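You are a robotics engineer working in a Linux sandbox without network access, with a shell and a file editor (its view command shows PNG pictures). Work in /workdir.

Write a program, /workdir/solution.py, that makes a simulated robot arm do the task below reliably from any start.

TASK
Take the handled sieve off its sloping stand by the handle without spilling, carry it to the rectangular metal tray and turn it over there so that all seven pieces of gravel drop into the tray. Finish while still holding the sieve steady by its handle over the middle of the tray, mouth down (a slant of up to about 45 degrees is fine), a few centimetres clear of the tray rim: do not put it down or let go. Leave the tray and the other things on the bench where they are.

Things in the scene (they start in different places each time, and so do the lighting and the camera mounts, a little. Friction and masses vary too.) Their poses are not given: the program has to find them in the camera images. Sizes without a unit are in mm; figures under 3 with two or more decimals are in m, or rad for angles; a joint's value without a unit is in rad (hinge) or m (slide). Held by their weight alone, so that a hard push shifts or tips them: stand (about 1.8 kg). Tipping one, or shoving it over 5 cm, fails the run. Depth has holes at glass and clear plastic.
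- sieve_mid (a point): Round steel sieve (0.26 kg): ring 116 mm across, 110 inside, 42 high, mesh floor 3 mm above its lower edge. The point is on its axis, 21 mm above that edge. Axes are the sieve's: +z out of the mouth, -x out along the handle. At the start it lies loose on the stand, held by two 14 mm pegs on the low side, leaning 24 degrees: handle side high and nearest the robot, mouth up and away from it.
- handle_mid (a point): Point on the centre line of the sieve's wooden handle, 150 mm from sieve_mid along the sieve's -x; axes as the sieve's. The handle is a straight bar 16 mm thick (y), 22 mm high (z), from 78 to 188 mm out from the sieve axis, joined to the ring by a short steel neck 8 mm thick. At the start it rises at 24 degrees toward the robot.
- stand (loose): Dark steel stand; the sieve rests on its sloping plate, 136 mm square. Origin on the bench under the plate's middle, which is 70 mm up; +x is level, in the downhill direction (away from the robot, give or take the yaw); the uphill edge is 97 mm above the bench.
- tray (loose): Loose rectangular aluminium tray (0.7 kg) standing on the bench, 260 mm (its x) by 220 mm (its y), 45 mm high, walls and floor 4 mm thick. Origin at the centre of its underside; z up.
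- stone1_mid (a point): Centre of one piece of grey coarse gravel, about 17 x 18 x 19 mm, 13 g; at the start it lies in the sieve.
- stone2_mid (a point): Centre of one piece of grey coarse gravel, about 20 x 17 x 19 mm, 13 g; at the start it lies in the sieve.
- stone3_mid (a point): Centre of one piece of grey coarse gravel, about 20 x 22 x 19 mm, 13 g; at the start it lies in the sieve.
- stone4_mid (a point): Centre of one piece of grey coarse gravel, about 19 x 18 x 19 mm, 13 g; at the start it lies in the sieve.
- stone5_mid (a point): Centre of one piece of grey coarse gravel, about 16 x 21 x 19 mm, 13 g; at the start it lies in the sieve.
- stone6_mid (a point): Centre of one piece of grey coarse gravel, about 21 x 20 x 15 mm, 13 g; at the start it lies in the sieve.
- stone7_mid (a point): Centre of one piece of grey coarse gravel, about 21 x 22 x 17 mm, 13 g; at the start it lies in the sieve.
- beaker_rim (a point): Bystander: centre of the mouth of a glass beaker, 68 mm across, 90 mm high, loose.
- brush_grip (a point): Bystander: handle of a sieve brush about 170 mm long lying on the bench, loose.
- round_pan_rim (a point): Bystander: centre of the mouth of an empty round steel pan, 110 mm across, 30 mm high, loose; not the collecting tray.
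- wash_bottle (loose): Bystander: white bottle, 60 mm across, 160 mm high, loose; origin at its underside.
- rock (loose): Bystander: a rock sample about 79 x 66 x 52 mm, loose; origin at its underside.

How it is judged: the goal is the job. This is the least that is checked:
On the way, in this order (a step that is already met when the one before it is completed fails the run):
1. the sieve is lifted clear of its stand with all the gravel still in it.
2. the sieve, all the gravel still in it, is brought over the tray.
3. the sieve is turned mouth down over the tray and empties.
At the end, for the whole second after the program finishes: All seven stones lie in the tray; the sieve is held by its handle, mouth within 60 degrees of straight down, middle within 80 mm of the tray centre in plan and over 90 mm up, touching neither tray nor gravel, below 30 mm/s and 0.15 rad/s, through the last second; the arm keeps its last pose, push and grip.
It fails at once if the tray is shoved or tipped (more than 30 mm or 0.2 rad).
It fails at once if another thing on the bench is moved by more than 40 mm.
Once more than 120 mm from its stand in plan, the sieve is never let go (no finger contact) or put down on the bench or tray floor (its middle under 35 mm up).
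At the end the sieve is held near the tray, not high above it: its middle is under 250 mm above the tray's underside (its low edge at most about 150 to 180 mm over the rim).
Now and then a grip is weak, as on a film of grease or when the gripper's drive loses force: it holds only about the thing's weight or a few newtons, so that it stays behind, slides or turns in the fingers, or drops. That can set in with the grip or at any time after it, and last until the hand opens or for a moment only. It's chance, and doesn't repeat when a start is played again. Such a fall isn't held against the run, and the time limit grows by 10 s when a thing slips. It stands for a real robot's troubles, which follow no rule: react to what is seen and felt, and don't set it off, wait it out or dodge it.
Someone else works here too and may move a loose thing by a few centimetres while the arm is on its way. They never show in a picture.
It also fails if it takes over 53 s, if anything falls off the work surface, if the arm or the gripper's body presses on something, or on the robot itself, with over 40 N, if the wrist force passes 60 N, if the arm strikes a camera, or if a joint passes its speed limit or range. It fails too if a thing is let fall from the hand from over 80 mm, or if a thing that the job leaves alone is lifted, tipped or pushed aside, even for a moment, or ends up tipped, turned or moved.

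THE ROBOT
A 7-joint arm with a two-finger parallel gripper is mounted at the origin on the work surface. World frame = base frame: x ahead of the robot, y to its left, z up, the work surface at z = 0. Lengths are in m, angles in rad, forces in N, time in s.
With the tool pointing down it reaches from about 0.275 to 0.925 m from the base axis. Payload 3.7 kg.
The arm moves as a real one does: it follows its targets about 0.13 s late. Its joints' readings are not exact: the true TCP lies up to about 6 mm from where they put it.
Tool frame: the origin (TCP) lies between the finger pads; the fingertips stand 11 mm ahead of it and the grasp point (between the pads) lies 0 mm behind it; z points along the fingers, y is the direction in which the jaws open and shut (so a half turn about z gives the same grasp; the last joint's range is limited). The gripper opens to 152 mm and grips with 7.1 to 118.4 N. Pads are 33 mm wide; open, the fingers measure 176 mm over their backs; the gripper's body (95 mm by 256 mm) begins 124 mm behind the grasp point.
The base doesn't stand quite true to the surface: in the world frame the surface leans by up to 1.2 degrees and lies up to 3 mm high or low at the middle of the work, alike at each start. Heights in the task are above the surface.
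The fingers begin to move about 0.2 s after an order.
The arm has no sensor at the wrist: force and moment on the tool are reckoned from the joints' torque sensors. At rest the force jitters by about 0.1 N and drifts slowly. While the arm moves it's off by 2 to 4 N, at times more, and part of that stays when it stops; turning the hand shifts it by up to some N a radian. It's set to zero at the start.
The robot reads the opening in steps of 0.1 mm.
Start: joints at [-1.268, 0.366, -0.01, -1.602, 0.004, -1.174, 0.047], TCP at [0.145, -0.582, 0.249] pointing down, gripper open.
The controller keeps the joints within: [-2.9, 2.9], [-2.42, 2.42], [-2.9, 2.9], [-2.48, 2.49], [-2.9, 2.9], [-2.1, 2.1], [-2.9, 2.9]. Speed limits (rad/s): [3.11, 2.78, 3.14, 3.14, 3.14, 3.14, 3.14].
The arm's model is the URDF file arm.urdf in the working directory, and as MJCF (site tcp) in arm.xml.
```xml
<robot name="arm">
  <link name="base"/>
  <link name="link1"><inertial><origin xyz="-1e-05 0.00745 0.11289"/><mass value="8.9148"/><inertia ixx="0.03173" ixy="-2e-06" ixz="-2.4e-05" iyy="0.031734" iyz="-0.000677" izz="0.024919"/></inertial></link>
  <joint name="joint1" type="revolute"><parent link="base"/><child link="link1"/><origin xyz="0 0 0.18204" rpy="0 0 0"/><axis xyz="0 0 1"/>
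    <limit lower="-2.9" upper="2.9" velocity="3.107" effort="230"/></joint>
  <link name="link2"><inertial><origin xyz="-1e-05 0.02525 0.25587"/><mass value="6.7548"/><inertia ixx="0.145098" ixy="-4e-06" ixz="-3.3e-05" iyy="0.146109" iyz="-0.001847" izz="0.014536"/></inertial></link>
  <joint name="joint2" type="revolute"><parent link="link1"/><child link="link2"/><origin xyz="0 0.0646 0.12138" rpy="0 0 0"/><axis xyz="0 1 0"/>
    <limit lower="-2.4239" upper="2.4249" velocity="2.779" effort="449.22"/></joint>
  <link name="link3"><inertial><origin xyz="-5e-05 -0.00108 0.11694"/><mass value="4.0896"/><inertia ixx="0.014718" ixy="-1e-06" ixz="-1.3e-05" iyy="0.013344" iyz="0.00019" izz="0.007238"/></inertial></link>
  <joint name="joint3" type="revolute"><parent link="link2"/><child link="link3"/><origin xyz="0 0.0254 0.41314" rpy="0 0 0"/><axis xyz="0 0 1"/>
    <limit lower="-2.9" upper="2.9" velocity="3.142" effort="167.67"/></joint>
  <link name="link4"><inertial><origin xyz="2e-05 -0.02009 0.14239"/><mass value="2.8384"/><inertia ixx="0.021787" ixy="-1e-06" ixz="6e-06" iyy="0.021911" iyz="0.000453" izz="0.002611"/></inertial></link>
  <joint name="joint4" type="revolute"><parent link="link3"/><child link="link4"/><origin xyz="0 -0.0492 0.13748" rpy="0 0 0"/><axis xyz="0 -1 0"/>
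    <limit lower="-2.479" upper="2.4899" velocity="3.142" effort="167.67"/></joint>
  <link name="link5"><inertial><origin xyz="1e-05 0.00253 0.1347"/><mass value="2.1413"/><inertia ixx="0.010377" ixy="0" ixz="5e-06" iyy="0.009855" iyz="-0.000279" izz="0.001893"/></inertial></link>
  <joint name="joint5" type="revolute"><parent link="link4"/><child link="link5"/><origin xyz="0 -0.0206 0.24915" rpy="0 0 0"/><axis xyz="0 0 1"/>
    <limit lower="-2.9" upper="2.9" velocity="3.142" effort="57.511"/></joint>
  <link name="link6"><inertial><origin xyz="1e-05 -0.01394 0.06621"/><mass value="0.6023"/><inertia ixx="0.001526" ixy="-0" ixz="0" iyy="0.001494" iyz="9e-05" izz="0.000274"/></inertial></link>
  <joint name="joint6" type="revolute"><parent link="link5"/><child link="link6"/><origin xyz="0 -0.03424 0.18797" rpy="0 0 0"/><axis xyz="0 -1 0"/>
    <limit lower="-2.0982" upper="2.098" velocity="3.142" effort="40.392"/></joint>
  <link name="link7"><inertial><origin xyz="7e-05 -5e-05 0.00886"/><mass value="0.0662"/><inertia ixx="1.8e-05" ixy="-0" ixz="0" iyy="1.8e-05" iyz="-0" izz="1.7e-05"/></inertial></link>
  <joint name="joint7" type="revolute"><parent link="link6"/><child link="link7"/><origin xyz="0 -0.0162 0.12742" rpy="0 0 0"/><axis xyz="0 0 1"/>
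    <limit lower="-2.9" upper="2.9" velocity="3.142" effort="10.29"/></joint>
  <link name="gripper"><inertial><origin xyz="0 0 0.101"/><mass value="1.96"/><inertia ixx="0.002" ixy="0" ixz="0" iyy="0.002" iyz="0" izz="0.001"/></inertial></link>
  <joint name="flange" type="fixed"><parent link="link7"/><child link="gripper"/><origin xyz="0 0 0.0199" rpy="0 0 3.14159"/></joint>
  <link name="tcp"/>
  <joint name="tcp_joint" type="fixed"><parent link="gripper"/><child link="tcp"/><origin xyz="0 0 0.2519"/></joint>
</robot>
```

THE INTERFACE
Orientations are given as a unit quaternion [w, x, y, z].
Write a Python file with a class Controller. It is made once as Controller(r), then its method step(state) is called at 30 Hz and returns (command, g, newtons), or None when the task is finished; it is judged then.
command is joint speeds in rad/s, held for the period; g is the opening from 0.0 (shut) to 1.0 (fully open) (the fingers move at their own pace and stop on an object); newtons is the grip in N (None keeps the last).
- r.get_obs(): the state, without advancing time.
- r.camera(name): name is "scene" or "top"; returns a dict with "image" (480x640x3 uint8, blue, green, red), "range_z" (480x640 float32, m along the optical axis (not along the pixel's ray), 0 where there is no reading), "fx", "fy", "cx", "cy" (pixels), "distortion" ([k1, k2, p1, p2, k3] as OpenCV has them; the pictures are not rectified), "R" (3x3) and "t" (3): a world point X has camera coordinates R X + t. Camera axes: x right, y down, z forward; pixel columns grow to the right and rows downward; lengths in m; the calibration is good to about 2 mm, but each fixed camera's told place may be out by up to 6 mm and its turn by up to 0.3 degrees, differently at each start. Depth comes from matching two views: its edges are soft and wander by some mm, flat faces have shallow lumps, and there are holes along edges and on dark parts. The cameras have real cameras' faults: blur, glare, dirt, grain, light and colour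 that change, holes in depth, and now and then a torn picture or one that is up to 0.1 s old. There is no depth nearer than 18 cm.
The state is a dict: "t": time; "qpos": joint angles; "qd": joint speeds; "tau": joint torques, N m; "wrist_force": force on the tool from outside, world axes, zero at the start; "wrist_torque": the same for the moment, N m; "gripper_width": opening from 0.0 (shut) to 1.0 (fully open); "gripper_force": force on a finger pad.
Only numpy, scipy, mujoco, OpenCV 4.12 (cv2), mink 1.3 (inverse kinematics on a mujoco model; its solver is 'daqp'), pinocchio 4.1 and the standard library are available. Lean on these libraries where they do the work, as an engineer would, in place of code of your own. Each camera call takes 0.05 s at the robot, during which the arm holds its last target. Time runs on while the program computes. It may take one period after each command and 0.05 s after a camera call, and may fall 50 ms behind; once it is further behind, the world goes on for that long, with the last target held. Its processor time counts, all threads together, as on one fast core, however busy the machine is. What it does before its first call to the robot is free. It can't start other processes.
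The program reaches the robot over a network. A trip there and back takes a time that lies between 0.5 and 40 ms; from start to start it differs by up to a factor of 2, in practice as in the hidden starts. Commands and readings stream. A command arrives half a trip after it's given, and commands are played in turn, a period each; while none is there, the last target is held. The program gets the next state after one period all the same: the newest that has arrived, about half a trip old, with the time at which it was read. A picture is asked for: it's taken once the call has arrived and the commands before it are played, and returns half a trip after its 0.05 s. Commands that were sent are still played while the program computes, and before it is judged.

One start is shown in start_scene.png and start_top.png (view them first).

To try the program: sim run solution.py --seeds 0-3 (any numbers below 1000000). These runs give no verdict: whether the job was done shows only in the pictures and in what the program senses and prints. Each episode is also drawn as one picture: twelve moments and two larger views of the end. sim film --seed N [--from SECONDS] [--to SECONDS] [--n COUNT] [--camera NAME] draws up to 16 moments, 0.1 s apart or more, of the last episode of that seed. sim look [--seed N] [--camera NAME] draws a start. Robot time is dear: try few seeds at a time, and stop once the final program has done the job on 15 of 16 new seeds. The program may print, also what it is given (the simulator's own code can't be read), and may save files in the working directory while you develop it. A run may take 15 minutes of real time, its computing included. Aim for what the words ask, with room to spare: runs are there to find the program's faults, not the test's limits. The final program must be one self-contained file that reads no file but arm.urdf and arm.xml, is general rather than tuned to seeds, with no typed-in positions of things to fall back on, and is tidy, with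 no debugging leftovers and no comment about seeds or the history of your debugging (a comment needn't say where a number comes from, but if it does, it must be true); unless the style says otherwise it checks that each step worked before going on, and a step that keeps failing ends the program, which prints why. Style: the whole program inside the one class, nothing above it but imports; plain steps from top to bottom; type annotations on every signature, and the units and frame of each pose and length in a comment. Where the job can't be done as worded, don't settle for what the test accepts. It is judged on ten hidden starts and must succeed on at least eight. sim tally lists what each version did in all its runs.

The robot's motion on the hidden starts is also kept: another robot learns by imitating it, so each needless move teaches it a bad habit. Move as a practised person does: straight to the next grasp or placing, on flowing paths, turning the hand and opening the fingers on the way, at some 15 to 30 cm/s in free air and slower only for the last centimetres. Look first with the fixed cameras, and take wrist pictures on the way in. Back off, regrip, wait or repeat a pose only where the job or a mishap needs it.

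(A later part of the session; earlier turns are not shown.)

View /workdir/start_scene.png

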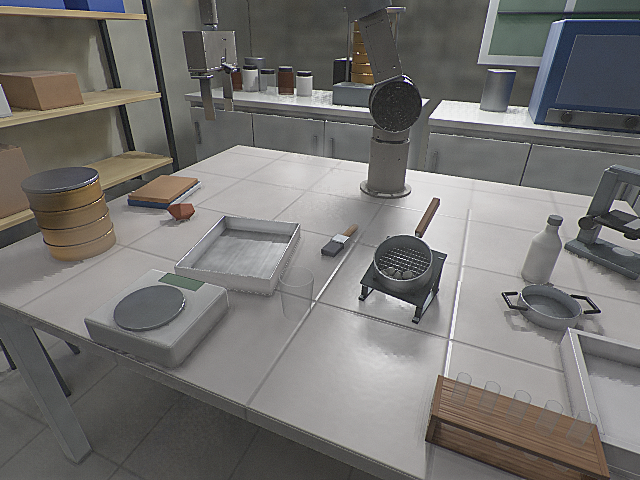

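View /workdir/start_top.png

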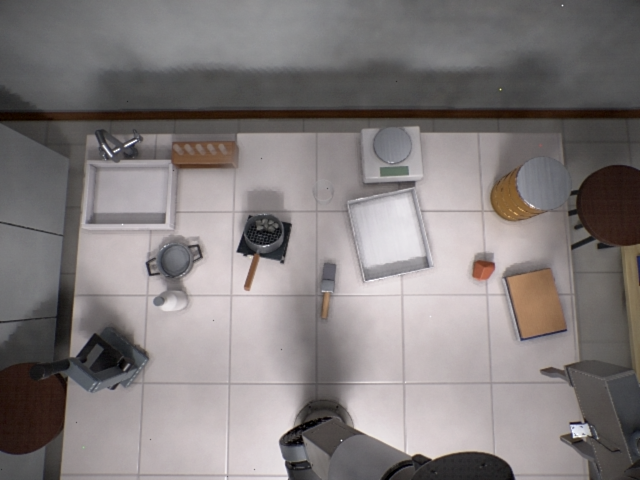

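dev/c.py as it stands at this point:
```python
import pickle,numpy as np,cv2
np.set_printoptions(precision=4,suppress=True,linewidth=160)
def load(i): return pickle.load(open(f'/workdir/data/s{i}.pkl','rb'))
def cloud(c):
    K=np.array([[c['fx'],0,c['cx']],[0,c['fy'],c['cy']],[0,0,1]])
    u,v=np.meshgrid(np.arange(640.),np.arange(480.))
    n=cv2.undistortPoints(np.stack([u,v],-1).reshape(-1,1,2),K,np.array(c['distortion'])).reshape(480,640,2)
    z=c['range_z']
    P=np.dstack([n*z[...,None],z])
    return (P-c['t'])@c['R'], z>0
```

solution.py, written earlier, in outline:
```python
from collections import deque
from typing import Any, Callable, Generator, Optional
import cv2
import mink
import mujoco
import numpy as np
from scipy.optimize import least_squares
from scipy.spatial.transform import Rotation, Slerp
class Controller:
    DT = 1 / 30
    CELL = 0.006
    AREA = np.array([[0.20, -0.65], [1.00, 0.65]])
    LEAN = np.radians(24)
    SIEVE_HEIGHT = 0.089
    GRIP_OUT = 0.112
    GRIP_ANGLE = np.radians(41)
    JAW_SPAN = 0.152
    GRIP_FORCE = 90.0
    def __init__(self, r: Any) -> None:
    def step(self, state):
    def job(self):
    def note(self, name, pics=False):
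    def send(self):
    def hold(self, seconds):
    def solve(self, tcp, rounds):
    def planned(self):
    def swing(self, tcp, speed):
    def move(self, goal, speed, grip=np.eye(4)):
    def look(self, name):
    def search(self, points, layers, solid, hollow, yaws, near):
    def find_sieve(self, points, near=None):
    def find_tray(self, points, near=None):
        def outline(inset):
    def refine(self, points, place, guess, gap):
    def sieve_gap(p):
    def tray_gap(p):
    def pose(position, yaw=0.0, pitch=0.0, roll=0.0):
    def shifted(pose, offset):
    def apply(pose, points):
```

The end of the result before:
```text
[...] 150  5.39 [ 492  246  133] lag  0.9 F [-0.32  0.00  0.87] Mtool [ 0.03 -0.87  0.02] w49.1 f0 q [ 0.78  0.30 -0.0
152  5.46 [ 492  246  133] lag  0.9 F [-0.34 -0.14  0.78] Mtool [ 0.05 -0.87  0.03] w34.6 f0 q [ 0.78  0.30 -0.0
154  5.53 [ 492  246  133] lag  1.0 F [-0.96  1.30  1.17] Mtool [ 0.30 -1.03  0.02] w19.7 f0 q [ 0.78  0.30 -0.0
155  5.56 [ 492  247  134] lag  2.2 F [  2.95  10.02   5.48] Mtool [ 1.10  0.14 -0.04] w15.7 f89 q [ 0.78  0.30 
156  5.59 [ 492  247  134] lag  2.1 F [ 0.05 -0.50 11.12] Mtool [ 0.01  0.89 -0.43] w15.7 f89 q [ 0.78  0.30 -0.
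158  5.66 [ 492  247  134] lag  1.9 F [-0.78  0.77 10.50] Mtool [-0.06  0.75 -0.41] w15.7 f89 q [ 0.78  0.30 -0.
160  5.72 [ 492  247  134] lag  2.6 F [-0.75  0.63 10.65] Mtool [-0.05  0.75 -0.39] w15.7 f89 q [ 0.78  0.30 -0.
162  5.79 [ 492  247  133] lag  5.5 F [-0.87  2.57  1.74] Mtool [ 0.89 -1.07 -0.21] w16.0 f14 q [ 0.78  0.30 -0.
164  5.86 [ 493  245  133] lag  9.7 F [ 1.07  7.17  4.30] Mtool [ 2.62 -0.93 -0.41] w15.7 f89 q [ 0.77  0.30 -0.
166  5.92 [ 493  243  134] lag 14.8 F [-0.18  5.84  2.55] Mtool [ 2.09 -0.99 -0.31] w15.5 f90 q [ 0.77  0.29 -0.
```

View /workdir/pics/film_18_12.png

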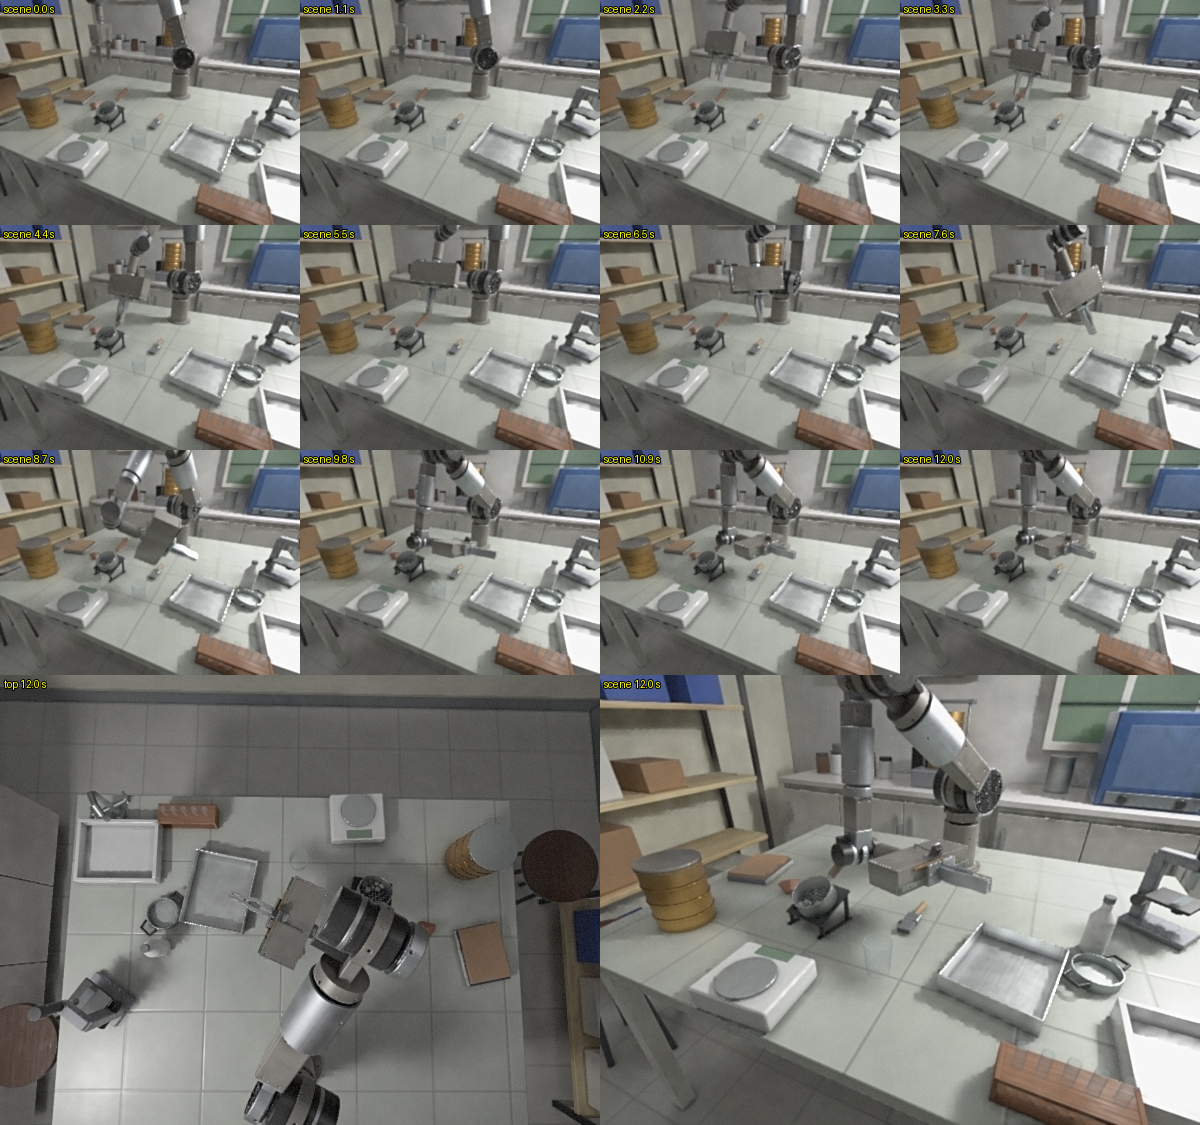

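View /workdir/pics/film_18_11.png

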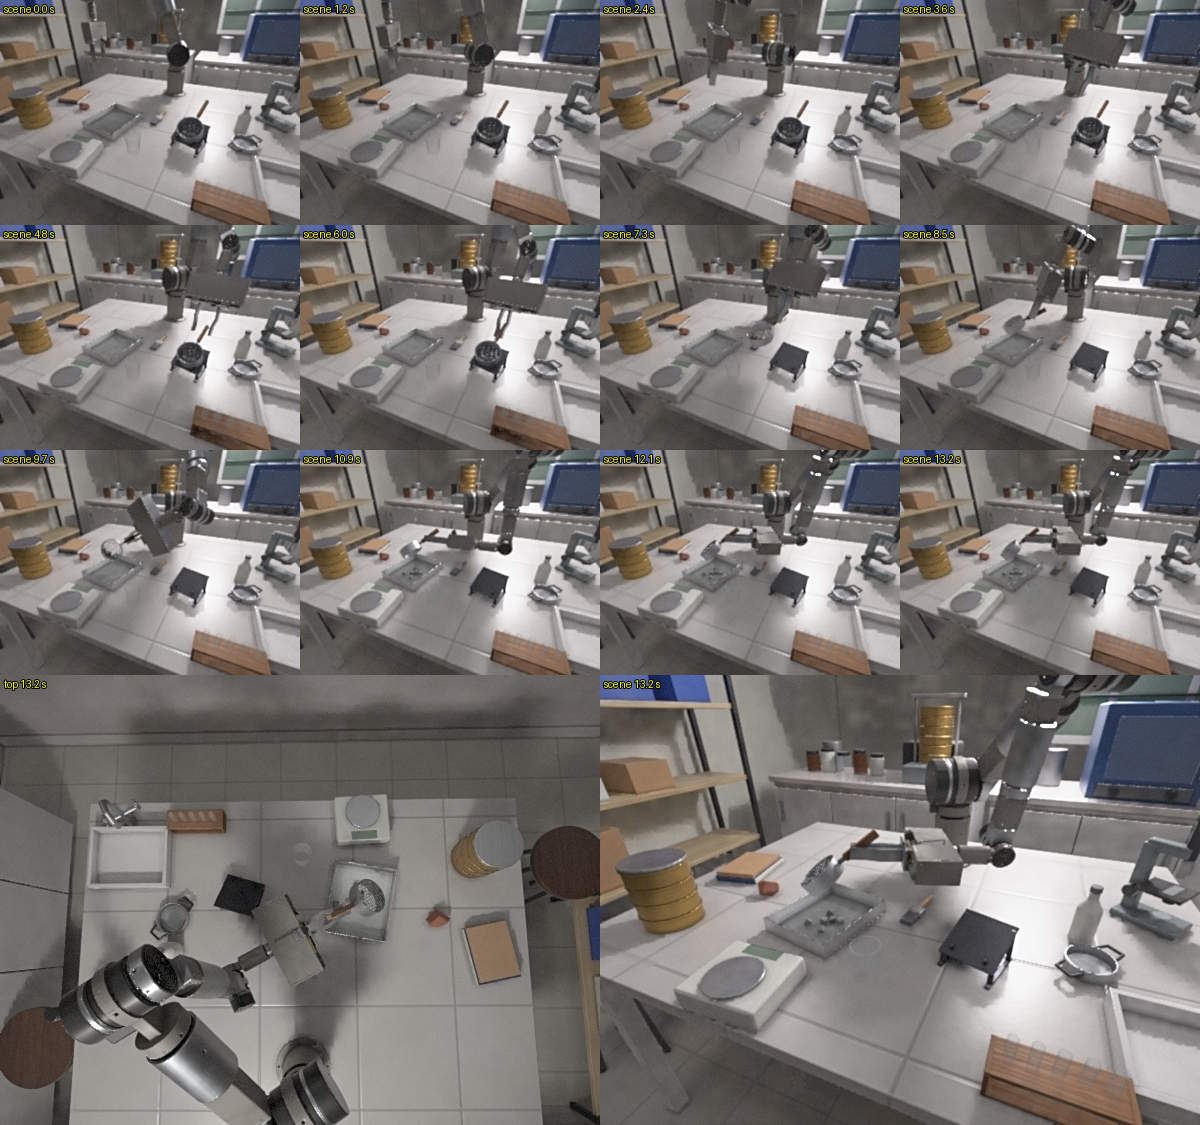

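```bash
cd /workdir; cp solution.py dev/proto.py; cat > solution.py <<'E'
from collections import deque
from typing import Any, Callable, Generator, Iterator, Optional, Sequence

import cv2
import mink
import mujoco
import numpy as np
from scipy.optimize import least_squares
from scipy.spatial.transform import Rotation, Slerp


class Controller:
    """Takes the sieve off its stand, carries it to the tray and turns it over there.

    Units are m, rad, s and N; poses are 4x4 matrices. Frames:
      bench: the world's x and y, with z the height above the bench top.
      sieve: origin in the middle of the ring, +z out of the mouth, -x along the handle.
      tray:  origin in the middle of its underside, x along its long side, z up.
      tool:  origin at the TCP, z along the fingers, y across the jaws.
    The job is a generator: each value it yields is the command for one period.
    """

    Command = tuple[np.ndarray, float, float]  # joint speeds (rad/s), opening (0..1), grip (N)

    class Slip(Exception):
        """The hand does not hold the sieve as it should."""

    class Failure(Exception):
        """The job cannot go on."""

    # The robot.
    PERIOD = 1 / 30  # s
    JAW_SPAN = 0.152  # m between the pads, fully open
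    MAX_JOINT_SPEED = 2.0  # rad/s
    BLEND = np.hanning(15)[1:-1]  # weights of the moving average that rounds the path's corners

    # The things.
    RING_RADIUS = 0.0565  # m, to the middle of the ring's wall
    RING_HALF_HEIGHT = 0.021  # m
    HANDLE_THICKNESS = 0.016  # m
    LEAN = np.radians(24)  # rad, pitch of the sieve on its stand
    REST_HEIGHT = 0.089  # m, bench z of the sieve's middle on its stand
    TRAY_HALF = np.array([0.128, 0.108])  # m, tray x and y of the middle of its walls
    TRAY_RIM = 0.045  # m, bench z

    # Looking.
    AREA = np.array([[0.20, -0.65], [1.00, 0.65]])  # m, bench x and y: corners of the part searched
    CELL = 0.006  # m, side of a cell of the search grid
    MIN_MATCH = 0.5  # share of a shape that must be seen

    # Handling. The fingers slant along the handle so that the hand ends level, not pointing up.
    GRIP_OUT = 0.112  # m along sieve -x, where the pads close
    GRIP_ANGLE = np.radians(41)  # rad from sieve +x down to tool z
    GRIP_FORCE = 90.0  # N
    LOOSE_FORCE = 8.0  # N, lets the handle swivel between the pads
    OPEN_WIDTH = 0.07  # m between the pads on the way in
    POUR_YAW = np.radians(42)  # rad that the handle points aside, to leave the wrist room
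    END_SLANT = np.radians(36)  # rad between the mouth and straight down at the end
    END_HEIGHT = 0.135  # m, bench z of the sieve's middle at the end
    TURN_STEPS = 12  # waypoints in the half turn
    TRIES = 5

    def __init__(self, r: Any) -> None:
        self.r = r
        model = mujoco.MjModel.from_xml_path("arm.xml")
        self.plan = mink.Configuration(model)  # the joints as planned, ahead of the blending
        self.probe = mink.Configuration(model)  # the joints as read
        self.tcp_task = mink.FrameTask("tcp", "site", position_cost=1.0, orientation_cost=0.3)
        elbow_up_wrist_bent = mink.PostureTask(model, cost=np.array([0, 0, 6, 0, 1, 2, 0]) * 1e-3)
        elbow_up_wrist_bent.set_target(np.array([0, 0, 0, 0, 0, -1.2, 0]))  # rad
        self.tasks = [self.tcp_task, elbow_up_wrist_bent, mink.DampingTask(model, cost=0.02)]
        self.limits = [mink.ConfigurationLimit(model, min_distance_from_limits=0.05)]

        self.state: dict[str, Any] = r.get_obs()
        self.target: np.ndarray = self.state["qpos"].copy()  # rad, where the commands add up to
        self.recent: deque[np.ndarray] = deque(maxlen=len(self.BLEND))  # rad, last planned joints
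        self.opening = 1.0
        self.force = self.GRIP_FORCE
        self.holding = False  # the handle is between the pads
        self.watching = False  # a failing grip interrupts the motion

        self.rays: dict[str, np.ndarray] = {}  # per camera: each pixel's ray, world axes
        self.planes: dict[str, np.ndarray] = {}  # per camera: the bench as world z = a x + b y + c
        self.offsets: dict[str, np.ndarray] = {}  # per camera: m, bench axes, makes the two agree
        self.slope = np.zeros(2)  # of the bench along world x and y

        self.rest = np.eye(4)  # the sieve on its stand, bench frame
        self.tray = np.eye(4)  # the tray, bench frame
        self.angle, self.out = self.GRIP_ANGLE, self.GRIP_OUT  # rad, m: how the sieve is held now
        self.turned = 0  # waypoints of the half turn behind it
        self.commands = self.job()

    def step(self, state: dict[str, Any]) -> Optional[Command]:
        self.state = state
        try:
            return next(self.commands, None)
        except self.Failure as failure:
            print(f"Stopped: {failure}")
            return None

    # ---------------------------------------------------------------- the job

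    def job(self) -> Iterator[Command]:
        self.halt()
        self.survey()
        for _ in range(self.TRIES):
            try:
                if not self.holding:
                    yield from self.reach_handle()
                    yield from self.close_on_handle()
                    yield from self.lift()
                yield from self.carry()
                yield from self.turn_over()
                yield from self.hold_over_tray()
                return
            except self.Slip as slip:
                print(f"At {self.state['t']:.1f} s: {slip}")
                yield from self.recover()
        raise self.Failure(f"the grip failed {self.TRIES} times")

    def survey(self) -> None:
        """Finds the sieve and the tray, and makes the two cameras agree on them."""
        for _ in range(self.TRIES):
            self.planes.clear()
            top, scene = self.look("top"), self.look("scene")
            rough = self.find_sieve(np.vstack([top, scene]))
            if rough is None:
                continue
            by_top, by_scene = self.find_sieve(top, rough), self.find_sieve(scene, rough)
            if by_top is None or by_scene is None:
                continue
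            half = (by_scene[:3, 3] - by_top[:3, 3]) / 2  # m, bench axes
            both = np.vstack([top + half, scene - half])
            rest, tray = self.find_sieve(both, rough), self.find_tray(both)
            if rest is not None and tray is not None and np.linalg.norm(half) < 0.015:
                self.rest, self.tray = rest, tray
                self.offsets = {"top": half, "scene": -half}
                self.slope = (self.planes["top"][:2] + self.planes["scene"][:2]) / 2
                return
        raise self.Failure("the sieve on its stand and the tray were not both found")

    def reach_handle(self) -> Iterator[Command]:
        """Brings the open fingers astride the handle, with a fresh look on the way in."""
        self.opening = self.OPEN_WIDTH / self.JAW_SPAN
        self.angle, self.out, self.turned = self.GRIP_ANGLE, self.GRIP_OUT, 0
        gap = self.distance(self.planned(), self.over_handle(0.0))  # m
        if gap < 0.012 and self.sieve_is_unmoved():
            yield from self.move(self.over_handle(0.0), 0.08)
            return
        if gap > 0.15:
            yield from self.swing(self.over_handle(0.11), 0.27)
        for _ in range(self.TRIES):
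            yield from self.move(self.over_handle(0.065), 0.15)
            if self.sieve_is_unmoved():
                yield from self.move(self.over_handle(0.025), 0.15)
                yield from self.move(self.over_handle(0.0), 0.08)
                return
        raise self.Failure("the sieve is not seen lying still on its stand")

    def close_on_handle(self) -> Iterator[Command]:
        self.opening, self.force = 0.0, self.GRIP_FORCE
        for _ in range(round(1.0 / self.PERIOD)):
            yield from self.wait(self.PERIOD)
            if self.handle_in_jaws() and self.grip_is_firm():
                self.holding = self.watching = True
                return
        raise self.Slip("the fingers found no firm hold on the handle")

    def lift(self) -> Iterator[Command]:
        """Lifts the sieve square off the plate, over the pegs, and curves toward the tray."""
        toward = (self.tray[:3, 3] - self.rest[:3, 3]) * [1, 1, 0]  # bench axes
        off_pegs = self.shifted(self.rest, 0.025 * self.rest[:3, 2])  # sieve poses, bench frame
        up = self.shifted(off_pegs, [0, 0, 0.04])
        clear = self.shifted(up, 0.025 * toward / np.linalg.norm(toward) + [0, 0, 0.018])
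        for sieve, speed in ((off_pegs, 0.09), (up, 0.14), (clear, 0.17)):
            yield from self.move(sieve @ self.grip(), speed)
        self.check_grip(self.look("scene"))

    def carry(self) -> Iterator[Command]:
        yield from self.move(self.pouring(self.turned), 0.25, about=self.grip())

    def turn_over(self) -> Iterator[Command]:
        """Rolls the sieve about its handle, checking tray and grip as the roll begins."""
        while self.turned < self.TURN_STEPS:
            yield from self.move(self.pouring(self.turned + 1), 0.2, about=self.grip())
            self.turned += 1
            if self.turned == 1:
                points = self.look("scene")
                self.check_grip(points)
                self.update_tray(points)

    def hold_over_tray(self) -> Iterator[Command]:
        """Comes to rest and checks the end pose and the gravel."""
        for _ in range(self.TRIES):
            yield from self.wait(0.6)
            points = self.look_with_both()
            self.check_grip(points)
            self.update_tray(points)
            goal = self.pouring(self.TURN_STEPS)  # tool pose, bench frame
            if self.distance(goal, self.planned()) < 0.015:
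                break
            yield from self.move(goal, 0.12, about=self.grip())
        else:
            raise self.Failure("the sieve does not come to rest over the middle of the tray")
        if not self.gravel_in_tray(points):
            raise self.Failure("the sieve is turned over, but no gravel is seen in the tray")
        print("Done: the sieve is held mouth down over the gravel in the tray.")

    # ---------------------------------------------------------------- mishaps

    def recover(self) -> Iterator[Command]:
        """Goes on with the sieve as it now lies in the hand, or makes ready to grip it anew."""
        self.watching = False
        self.halt()
        yield from self.wait(0.2)
        held = self.measure_grip(self.look_with_both()) if self.holding and self.handle_in_jaws() else None
        if held is not None:
            self.angle, self.out = held
            on_stand = self.distance(self.planned() @ np.linalg.inv(self.grip()), self.rest) < 0.05
            if not on_stand and self.grip_is_firm() and self.angle < np.radians(55):
                self.watching = True
                return
            yield from self.put_back(on_stand)
        self.holding = False
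        self.opening = self.OPEN_WIDTH / self.JAW_SPAN
        yield from self.wait(0.5)
        if self.find_sieve(self.look_with_both(), self.rest) is None:
            raise self.Failure("the sieve has fallen and does not lie on its stand")

    def put_back(self, on_stand: bool) -> Iterator[Command]:
        """Stands the sieve on its low edge above the pegs, then lets it swivel down flat."""
        edge = np.array([0.058, 0, -self.RING_HALF_HEIGHT])  # m, sieve frame
        steeper = max(0.0, self.GRIP_ANGLE - self.angle)  # rad that it hangs below its rest pitch
        touching = (self.rest @ self.pose(edge + [-0.003 - 0.014 * np.sin(steeper), 0, 0.002], 0, steeper)
                    @ self.pose(-edge) @ self.grip())  # tool pose, bench frame
        if not on_stand:
            while self.turned > 0:
                self.turned -= 1
                yield from self.move(self.shifted(self.pouring(self.turned), [0, 0, 0.05]), 0.2, about=self.grip())
            yield from self.move(self.shifted(touching, [0, 0, 0.07]), 0.25, about=self.grip())
            yield from self.move(self.shifted(touching, 0.025 * self.rest[:3, 2]), 0.12)
        yield from self.move(touching, 0.08)
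        yield from self.wait(0.15)
        self.force = self.LOOSE_FORCE
        self.angle += steeper
        yield from self.move(self.rest @ self.grip(), 0.08)
        yield from self.wait(0.15)

    # ---------------------------------------------------------------- where the tool goes

    def grip(self, angle: Optional[float] = None, out: Optional[float] = None) -> np.ndarray:
        """Tool pose in the sieve frame for a grip angle (rad) and place (m); by default as held."""
        angle, out = self.angle if angle is None else angle, self.out if out is None else out
        return self.pose([-out, 0, -0.002], 0, angle + np.pi / 2) @ self.pose([0, 0, 0], np.pi)

    def over_handle(self, standoff: float) -> np.ndarray:
        """Tool pose in the bench frame, `standoff` m above and behind the grasp."""
        grasp = self.rest @ self.grip()
        return self.shifted(grasp, standoff * ([0, 0, 1] - grasp[:3, 2]) / 2)

    def pouring(self, waypoint: int) -> np.ndarray:
        """Tool pose in the bench frame at a waypoint of the half turn over the tray.

        The handle points back toward the stand's side and the mouth rolls away from the robot.
        While the gravel runs out the sieve is low and drawn back, so that it lands mid-tray.
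        """
        share = waypoint / self.TURN_STEPS
        side = np.sign(np.cross(self.rest[:3, 3], self.tray[:3, 3])[2])  # +1: tray left of the stand
        yaw = np.arctan2(self.tray[1, 3], self.tray[0, 3]) + side * self.POUR_YAW
        sag = max(0.0, self.GRIP_ANGLE - self.angle)  # rad that the sieve has drooped in the hand
        pitch = np.interp(share, [0, 1], [self.LEAN + sag / 2, self.END_SLANT])
        back = np.interp(share, [0, 0.4, 0.75, 1], [0, 0.025, 0.025, 0])  # m
        height = np.interp(share, [0, 0.5, 0.8, 1], [0.15, 0.127, 0.127, self.END_HEIGHT])  # m
        middle = self.tray[:3, 3] + [-side * back * np.sin(yaw), side * back * np.cos(yaw), height]
        # A hand that pointed up much would bring the wrist down to the bench.
        tool = self.pose(middle, yaw, pitch, side * np.pi * share) @ self.grip(min(self.angle, np.radians(45)))
        return self.shifted(tool, middle - (tool @ np.linalg.inv(self.grip()))[:3, 3])

    # ---------------------------------------------------------------- moving

    def swing(self, goal: np.ndarray, speed: float) -> Iterator[Command]:
        """Sweeps the joints evenly to a tool pose (bench frame) at about `speed` m/s."""
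        start, way = self.plan.q, self.distance(self.planned(), goal)
        self.solve(goal, rounds=80)
        travel = self.plan.q - start  # rad
        for share in self.shares(max(1.1 * way / speed, np.abs(travel).max() / 1.1)):
            self.plan.update(start + share * travel)
            yield self.command()

    def move(self, goal: np.ndarray, speed: float, about: Optional[np.ndarray] = None) -> Iterator[Command]:
        """Goes to a tool pose (bench frame) at `speed` m/s and at most 1.15 rad/s.

        The TCP goes straight, or, given the tool's pose `about` the sieve, the sieve's middle does.
        """
        about = np.eye(4) if about is None else about
        start, end = self.planned() @ np.linalg.inv(about), goal @ np.linalg.inv(about)
        turns = Rotation.from_matrix([start[:3, :3], end[:3, :3]])
        turn = Slerp([0, 1], turns)
        for share in self.shares(max(self.distance(start, end) / speed, (turns[0].inv() * turns[1]).magnitude() / 1.15)):
            between = start + share * (end - start)
            between[:3, :3] = turn(share).as_matrix()
            self.solve(between @ about, rounds=3)
            yield self.command()
        if self.distance(self.planned(), goal) > 0.01:
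            raise self.Failure("the arm cannot reach where the job needs it")

    def wait(self, seconds: float) -> Iterator[Command]:
        """Plans no more motion for a time; what is planned already runs out."""
        for _ in self.shares(seconds):
            yield self.command()

    def halt(self) -> None:
        """Drops the motion that is planned but not yet sent."""
        self.plan.update(self.target)
        self.recent.extend([self.target] * len(self.BLEND))

    def command(self) -> Command:
        """The next command along the blended plan."""
        if self.watching and not self.handle_in_jaws():
            raise self.Slip("the handle has left the fingers")
        if self.watching and not self.grip_is_firm():
            raise self.Slip("the grip has gone weak")
        self.recent.append(self.plan.q)
        speeds = (np.average(self.recent, axis=0, weights=self.BLEND) - self.target) / self.PERIOD
        speeds /= max(1.0, np.abs(speeds).max() / self.MAX_JOINT_SPEED)
        self.target = self.target + speeds * self.PERIOD
        return speeds, self.opening, self.force

    def shares(self, seconds: float) -> np.ndarray:
        """How much of a motion lasting `seconds` is done after each period."""
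        return np.linspace(0, 1, max(1, round(seconds / self.PERIOD)) + 1)[1:]

    def solve(self, tool: np.ndarray, rounds: int) -> None:
        """Steps the planned joints toward a tool pose (bench frame)."""
        self.tcp_task.set_target(mink.SE3.from_matrix(self.shifted(tool, self.bench_rise(tool))))
        for _ in range(rounds):
            change = mink.solve_ik(self.plan, self.tasks, 1.0, "daqp", limits=self.limits)  # rad
            self.plan.integrate_inplace(change / max(1.0, np.abs(change).max() / 0.2), 1.0)

    def planned(self) -> np.ndarray:
        """The planned tool pose, bench frame."""
        return self.tool_at(self.plan.q)

    def tool_at(self, joints: np.ndarray) -> np.ndarray:
        """The tool pose (bench frame) for joint angles in rad."""
        self.probe.update(joints)
        tool = self.probe.get_transform_frame_to_world("tcp", "site").as_matrix()
        return self.shifted(tool, -self.bench_rise(tool))

    def bench_rise(self, pose: np.ndarray) -> np.ndarray:
        """World minus bench coordinates (m) at a pose; the two meet in the middle of the work."""
        return np.array([0, 0, self.slope @ (pose[:2, 3] - self.AREA.mean(axis=0))])

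    # ---------------------------------------------------------------- checking

    def handle_in_jaws(self) -> bool:
        width = self.state["gripper_width"] * self.JAW_SPAN  # m
        return -0.004 < width - self.HANDLE_THICKNESS < 0.008

    def grip_is_firm(self) -> bool:
        return self.state["gripper_force"] > 0.4 * self.GRIP_FORCE

    def sieve_is_unmoved(self) -> bool:
        """Whether the sieve is seen where it was; if it is seen elsewhere, that is noted."""
        seen = self.find_sieve(self.look("scene"), self.rest)
        if seen is None:
            seen = self.find_sieve(self.look_with_both(), self.rest)
        if seen is None:
            return False
        shift = max(self.distance(seen, self.rest), self.distance(seen @ self.grip(), self.rest @ self.grip()))  # m
        if shift > 0.004:
            self.rest = seen
        return shift < 0.008

    def update_tray(self, points: np.ndarray) -> None:
        """Follows the tray if it has been moved (points: m, bench frame)."""
        seen = self.find_tray(points, self.tray)
        if seen is None:
            seen = self.find_tray(self.look_with_both(), self.tray)
        if seen is None:
            raise self.Failure("the tray is no longer seen")
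        self.tray = seen

    def check_grip(self, points: np.ndarray) -> None:
        """Raises Slip unless the points (m, bench frame) show the sieve as it is thought to be held."""
        held = self.measure_grip(points)
        if held is None:
            held = self.measure_grip(self.look_with_both())
        if held is None or abs(held[0] - self.angle) > np.radians(10) or abs(held[1] - self.out) > 0.02:
            raise self.Slip("the sieve has shifted in the fingers")

    def gravel_in_tray(self, points: np.ndarray) -> bool:
        """Whether the points (m, bench frame) show something stone-high on the tray's floor."""
        local = self.apply(np.linalg.inv(self.tray), points)  # m, tray frame
        inside = (np.abs(local[:, :2]) < self.TRAY_HALF - 0.018).all(axis=1)
        return np.count_nonzero(inside & (local[:, 2] > 0.014) & (local[:, 2] < 0.03)) >= 20

    # ---------------------------------------------------------------- seeing

    def look(self, camera: str) -> np.ndarray:
        """What a camera sees standing on or held over the bench: points in m, bench frame."""
        shot = self.r.camera(camera)
        if camera not in self.rays:
            lens = np.array([[shot["fx"], 0, shot["cx"]], [0, shot["fy"], shot["cy"]], [0, 0, 1]])
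            pixels = np.indices(shot["range_z"].shape, np.float32)[::-1].reshape(2, -1).T
            flat = cv2.undistortPoints(pixels[:, None], lens, np.asarray(shot["distortion"]))[:, 0]
            self.rays[camera] = (np.c_[flat, np.ones(len(flat))] @ shot["R"]).T.astype(np.float32, order="C")
        depth = shot["range_z"].ravel()
        x, y, z = world = self.rays[camera] * depth - (shot["t"] @ shot["R"]).astype(np.float32)[:, None]
        (x0, y0), (x1, y1) = self.AREA.tolist()
        points = world[:, (depth > 0) & (x > x0) & (x < x1) & (y > y0) & (y < y1) & (z > -0.04) & (z < 0.35)].T
        if camera not in self.planes:
            self.planes[camera] = self.fit_bench(points[::7])
        points[:, 2] -= points[:, :2] @ self.planes[camera][:2] + self.planes[camera][2]
        return points[points[:, 2] > 0.012] + self.offsets.get(camera, 0.0)

    def look_with_both(self) -> np.ndarray:
        return np.vstack([self.look("top"), self.look("scene")])

    @staticmethod
    def fit_bench(points: np.ndarray) -> np.ndarray:
        """The plane z = a x + b y + c on which most of the points (m, world frame) lie."""
        basis = np.c_[points[:, :2], np.ones(len(points))]
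        plane = np.array([0, 0, np.median(points[:, 2])])
        for band in (0.02, 0.01, 0.005, 0.005):  # m
            flat = np.abs(basis @ plane - points[:, 2]) < band
            plane = np.linalg.lstsq(basis[flat], points[flat, 2], rcond=None)[0]
        return plane

    def find_sieve(self, points: np.ndarray, near: Optional[np.ndarray] = None) -> Optional[np.ndarray]:
        """The sieve's pose on its stand, anywhere or `near` a pose (all in the bench frame)."""
        def place(guess: Sequence[float]) -> np.ndarray:
            return self.pose([guess[0], guess[1], self.REST_HEIGHT], guess[2], self.LEAN)

        around = np.linspace(0, 2 * np.pi, 24, endpoint=False)
        circle = np.c_[np.cos(around), np.sin(around), np.zeros(24)]
        handle = np.linspace([-0.185, 0, 0.007], [-0.08, 0, 0.007], 14)  # m, sieve frame, as are the next
        solid = np.vstack([self.RING_RADIUS * circle + [0, 0, 0.012], handle])
        empty = np.vstack([0.03 * circle + [0, 0, 0.04]] + [handle + [0, y, z] for y in (-0.025, 0.025) for z in (0, -0.027)])
        yaws = np.radians(np.arange(-60, 61, 5)) if near is None else self.yaw(near) + np.radians(np.arange(-24, 25, 6))
        upright = place([0, 0, 0])
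        guess = self.search(points, self.apply(upright, solid), self.apply(upright, empty),
                            [0.065, 0.10, 0.13, 0.16, 0.19], yaws, near)
        return None if guess is None else place(self.refine(points, place, guess, self.off_resting_sieve))

    def find_tray(self, points: np.ndarray, near: Optional[np.ndarray] = None) -> Optional[np.ndarray]:
        """The tray's pose, anywhere or `near` a pose (all in the bench frame)."""
        def place(guess: Sequence[float]) -> np.ndarray:
            return self.pose([guess[0], guess[1], 0], guess[2])

        def outline(outward: float, height: float) -> np.ndarray:
            """Points (m, tray frame) along the walls, `outward` m from them."""
            side = np.linspace([-0.95, 1], [0.95, 1], 14)
            square = np.vstack([side, -side, side[:, ::-1], -side[:, ::-1]])
            return np.c_[square * (self.TRAY_HALF + outward), np.full(len(square), height)]

        empty = np.vstack([outline(-0.022, 0.03), outline(0.022, 0.03), outline(0, 0.07)])
        yaws = np.radians(np.arange(-90, 90, 4)) if near is None else self.yaw(near) + np.radians(np.arange(-20, 21, 4))
        guess = self.search(points, outline(0, 0.03), empty, [0.015, 0.053, 0.08], yaws, near)
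        return None if guess is None else place(self.refine(points, place, guess, self.off_tray))

    def measure_grip(self, points: np.ndarray) -> Optional[tuple[float, float]]:
        """The grip's angle (rad) and place (m) that fresh points (m, bench frame) show, if any."""
        def place(guess: Sequence[float]) -> np.ndarray:
            return self.pose([0, guess[1], 0]) @ np.linalg.inv(self.grip(guess[2], guess[0]))

        tool = self.tool_at((self.state["qpos"] + self.r.get_obs()["qpos"]) / 2)
        local = self.apply(np.linalg.inv(tool), points[points[:, 2] > self.TRAY_RIM + 0.008])  # m, tool frame
        reach = np.linalg.norm(local, axis=1)
        local = local[(np.abs(local[:, 1]) < 0.075) & (local[:, 2] > -0.06) & (reach > 0.035) & (reach < 0.26)]
        sample = local[::1 + len(local) // 400]
        outs = np.arange(0.09, 0.19, 0.01)  # m
        angles = np.radians(np.arange(-50, 111, 5))
        votes = np.zeros((len(angles), len(outs)))
        for row, angle in enumerate(angles):
            slid = self.apply(self.grip(angle, 0.0), sample) - outs[:, None, None] * [1, 0, 0]  # m, sieve frame
            votes[row] = (self.off_ring(slid) < 0.007).sum(axis=1)
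        if votes.max() < 25:
            return None
        row, column = np.unravel_index(votes.argmax(), votes.shape)
        out, _, angle = self.refine(local, place, np.array([outs[column], 0, angles[row]]), self.off_ring)
        return float(angle), float(out)

    def search(self, points: np.ndarray, solid: np.ndarray, empty: np.ndarray, layers: Sequence[float],
               yaws: np.ndarray, near: Optional[np.ndarray]) -> Optional[np.ndarray]:
        """Slides and turns a shape over the bench; gives the x, y (m) and yaw (rad) of a good match.

        The shape is where points must be (`solid`) and must not be (`empty`), in m with it at the
        bench frame's origin. `layers` are the heights (m) that bound the search grid's layers.
        """
        shape = np.vstack([solid, empty])
        margin = int(np.linalg.norm(shape[:, :2], axis=1).max() / self.CELL) + 2  # cells
        low, high = self.AREA if near is None else near[:2, 3] + np.array([[-0.08], [0.08]])  # m
        size = np.ceil((high - low) / self.CELL).astype(int)
        grid = np.zeros((len(layers) - 1, *(size + 2 * margin)), np.uint8)
        cells = np.c_[np.digitize(points[:, 2], layers) - 1, np.floor((points[:, :2] - low) / self.CELL).astype(int) + margin]
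        grid[tuple(cells[((cells >= 0) & (cells < grid.shape)).all(axis=1)].T)] = 1
        grid = np.array([cv2.dilate(layer, np.ones((2, 2), np.uint8)) for layer in grid])
        windows = np.lib.stride_tricks.sliding_window_view(grid, size, axis=(1, 2))
        best, found = self.MIN_MATCH, None
        for yaw in yaws:
            rows, columns = np.round(self.apply(self.pose([0, 0, 0], yaw), shape)[:, :2] / self.CELL).astype(int).T + margin
            hits = windows[np.digitize(shape[:, 2], layers) - 1, rows, columns]
            match = (hits[:len(solid)].sum(axis=0, dtype=np.uint8) / len(solid)
                     - hits[len(solid):].sum(axis=0, dtype=np.uint8) / len(empty))
            if match.max() > best:
                best = match.max()
                found = np.r_[low + self.CELL * np.array(np.unravel_index(match.argmax(), size)), yaw]
        return found

    def refine(self, points: np.ndarray, place: Callable[[np.ndarray], np.ndarray], guess: np.ndarray,
               off_surface: Callable[[np.ndarray], np.ndarray]) -> np.ndarray:
        """Improves a guess (m, m, rad) until the surface that it places fits the points (m) near it."""
        def misfit(values: np.ndarray, cloud: np.ndarray) -> np.ndarray:
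            return off_surface(self.apply(np.linalg.inv(place(values)), cloud))

        close = points[np.abs(misfit(guess, points)) < 0.015]
        return least_squares(misfit, guess, args=(close[::1 + len(close) // 1200],), loss="soft_l1",
                             f_scale=0.003, x_scale=[1, 1, 8], ftol=1e-4, max_nfev=12).x

    def off_ring(self, points: np.ndarray) -> np.ndarray:
        """Distance (m) of points in the sieve frame from the ring."""
        radial = np.sqrt(points[..., 0] ** 2 + points[..., 1] ** 2) - self.RING_RADIUS
        return np.sqrt(radial ** 2 + np.maximum(np.abs(points[..., 2]) - self.RING_HALF_HEIGHT, 0) ** 2)

    def off_resting_sieve(self, points: np.ndarray) -> np.ndarray:
        """Distance (m) of points in the sieve frame from ring, handle, or mesh and plate."""
        handle = np.linalg.norm(np.maximum(np.abs(points - [-0.123, 0, 0]) - [0.065, 0.003, 0.011], 0), axis=1)
        plate = np.hypot(np.maximum(np.hypot(points[:, 0], points[:, 1]) - 0.07, 0), points[:, 2] + 0.02)
        return np.min([self.off_ring(points), handle, np.maximum(plate, 0.004)], axis=0)

    def off_tray(self, points: np.ndarray) -> np.ndarray:
        """Distance (m) of points in the tray frame outside its walls; large at other heights."""
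        outside = (np.abs(points[:, :2]) - self.TRAY_HALF).max(axis=1)
        return np.where((points[:, 2] > 0.018) & (points[:, 2] < self.TRAY_RIM + 0.008), outside, 1.0)

    # ---------------------------------------------------------------- geometry (m, rad, any one frame)

    @staticmethod
    def pose(position: Sequence[float], yaw: float = 0.0, pitch: float = 0.0, roll: float = 0.0) -> np.ndarray:
        matrix = np.eye(4)
        matrix[:3, :3] = Rotation.from_euler("ZYX", [yaw, pitch, roll]).as_matrix()
        matrix[:3, 3] = position
        return matrix

    @staticmethod
    def shifted(pose: np.ndarray, offset: Sequence[float]) -> np.ndarray:
        moved = pose.copy()
        moved[:3, 3] += offset
        return moved

    @staticmethod
    def apply(pose: np.ndarray, points: np.ndarray) -> np.ndarray:
        return points @ pose[:3, :3].T + pose[:3, 3]

    @staticmethod
    def distance(a: np.ndarray, b: np.ndarray) -> float:
        return float(np.linalg.norm(a[:3, 3] - b[:3, 3]))

    @staticmethod
    def yaw(pose: np.ndarray) -> float:
        return float(np.arctan2(pose[1, 0], pose[0, 0]))
E
cat > dev/off.py <<'E'
import sys,time,glob; sys.path[:0]=['dev','.']
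from c import *
from solution import Controller
class R:
    def camera(s,n): return s.c[n]
    def get_obs(s): return s.o
for fn in sorted(glob.glob('data/run_2[356]*.pkl')):
    d=pickle.load(open(fn,'rb')); r=R(); r.o=d['rows'][0]; c=Controller(r)
    r.c={n:s for n,i,tag,s in d['shots'][:2]}; t=time.process_time();c.survey();out='%.2f '%(time.process_time()-t)
    def ng(p):
        l=c.apply(np.linalg.inv(c.tray),p);ins=(abs(l[:,:2])<c.TRAY_HALF-.018).all(1);return int((ins&(l[:,2]>.014)&(l[:,2]<.03)).sum())
    for tg in('lifted','over','end'):
        r.c={n:s for n,i,tag,s in d['shots'] if tag==tg};i=[i for n,i,tag,s in d['shots'] if tag==tg][0]
        c.state=r.o=d['rows'][min(i+1,len(d['rows'])-1)]
        t=time.process_time();p=c.look('scene') if tg!='end' else c.look_with_both();h=c.measure_grip(p)
        tr=c.find_tray(p,c.tray);t=time.process_time()-t
        out+=' | %s %s tray %s grav %d t%.0f'%(tg,None if h is None else '%.1f %.0f'%(np.degrees(h[0]),h[1]*1000),None if tr is None else '%.0f'%(1000*c.distance(tr,c.tray)),ng(c.look_with_both()),t*1000)
    print(fn[9:13],out)
E
OMP_NUM_THREADS=1 OPENBLAS_NUM_THREADS=1 python3 dev/off.py
```

```text
2378 0.60  | lifted 35.0 115 tray 1 grav 93 t36 | over 37.6 101 tray 0 grav 143 t39 | end 37.4 109 tray 1 grav 356 t63
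2378 0.45  | lifted 35.1 113 tray 0 grav 104 t49 | over 39.5 101 tray 0 grav 183 t48 | end 43.4 113 tray 1 grav 399 t62
2579 0.63  | lifted 35.0 114 tray 1 grav 55 t58 | over 39.3 100 tray 1 grav 136 t56 | end 42.5 110 tray 0 grav 437 t76
2590 0.71  | lifted 34.3 113 tray 1 grav 99 t84 | over 36.7 98 tray 0 grav 177 t71 | end 39.7 104 tray 0 grav 287 t89
2592 0.73  | lifted 26.7 118 tray 1 grav 95 t79 | over 38.7 103 tray 2 grav 181 t74 | end 37.4 113 tray 0 grav 323 t91
2598 0.72  | lifted 34.6 112 tray 1 grav 110 t88 | over 38.6 100 tray 0 grav 181 t76 | end 37.6 109 tray 0 grav 362 t89
2653 0.59  | lifted 34.9 113 tray 1 grav 63 t59 | over 40.6 101 tray 1 grav 167 t57 | end 43.0 111 tray 0 grav 401 t78
2658 0.51  | lifted 35.3 114 tray 1 grav 77 t34 | over 38.9 101 tray 1 grav 194 t54 | end 42.4 113 tray 0 grav 456 t76
2668 0.47  | lifted 35.3 114 tray 1 grav 135 t54 | over 37.4 102 tray 1 grav 187 t48 | end 39.9 110 tray 1 grav 301 t65
2684 0.58  | lifted 15.9 132 tray 1 grav 83 t41 | over None tray 1 grav 87 t52 | end None tray 1 grav 129 t68
```

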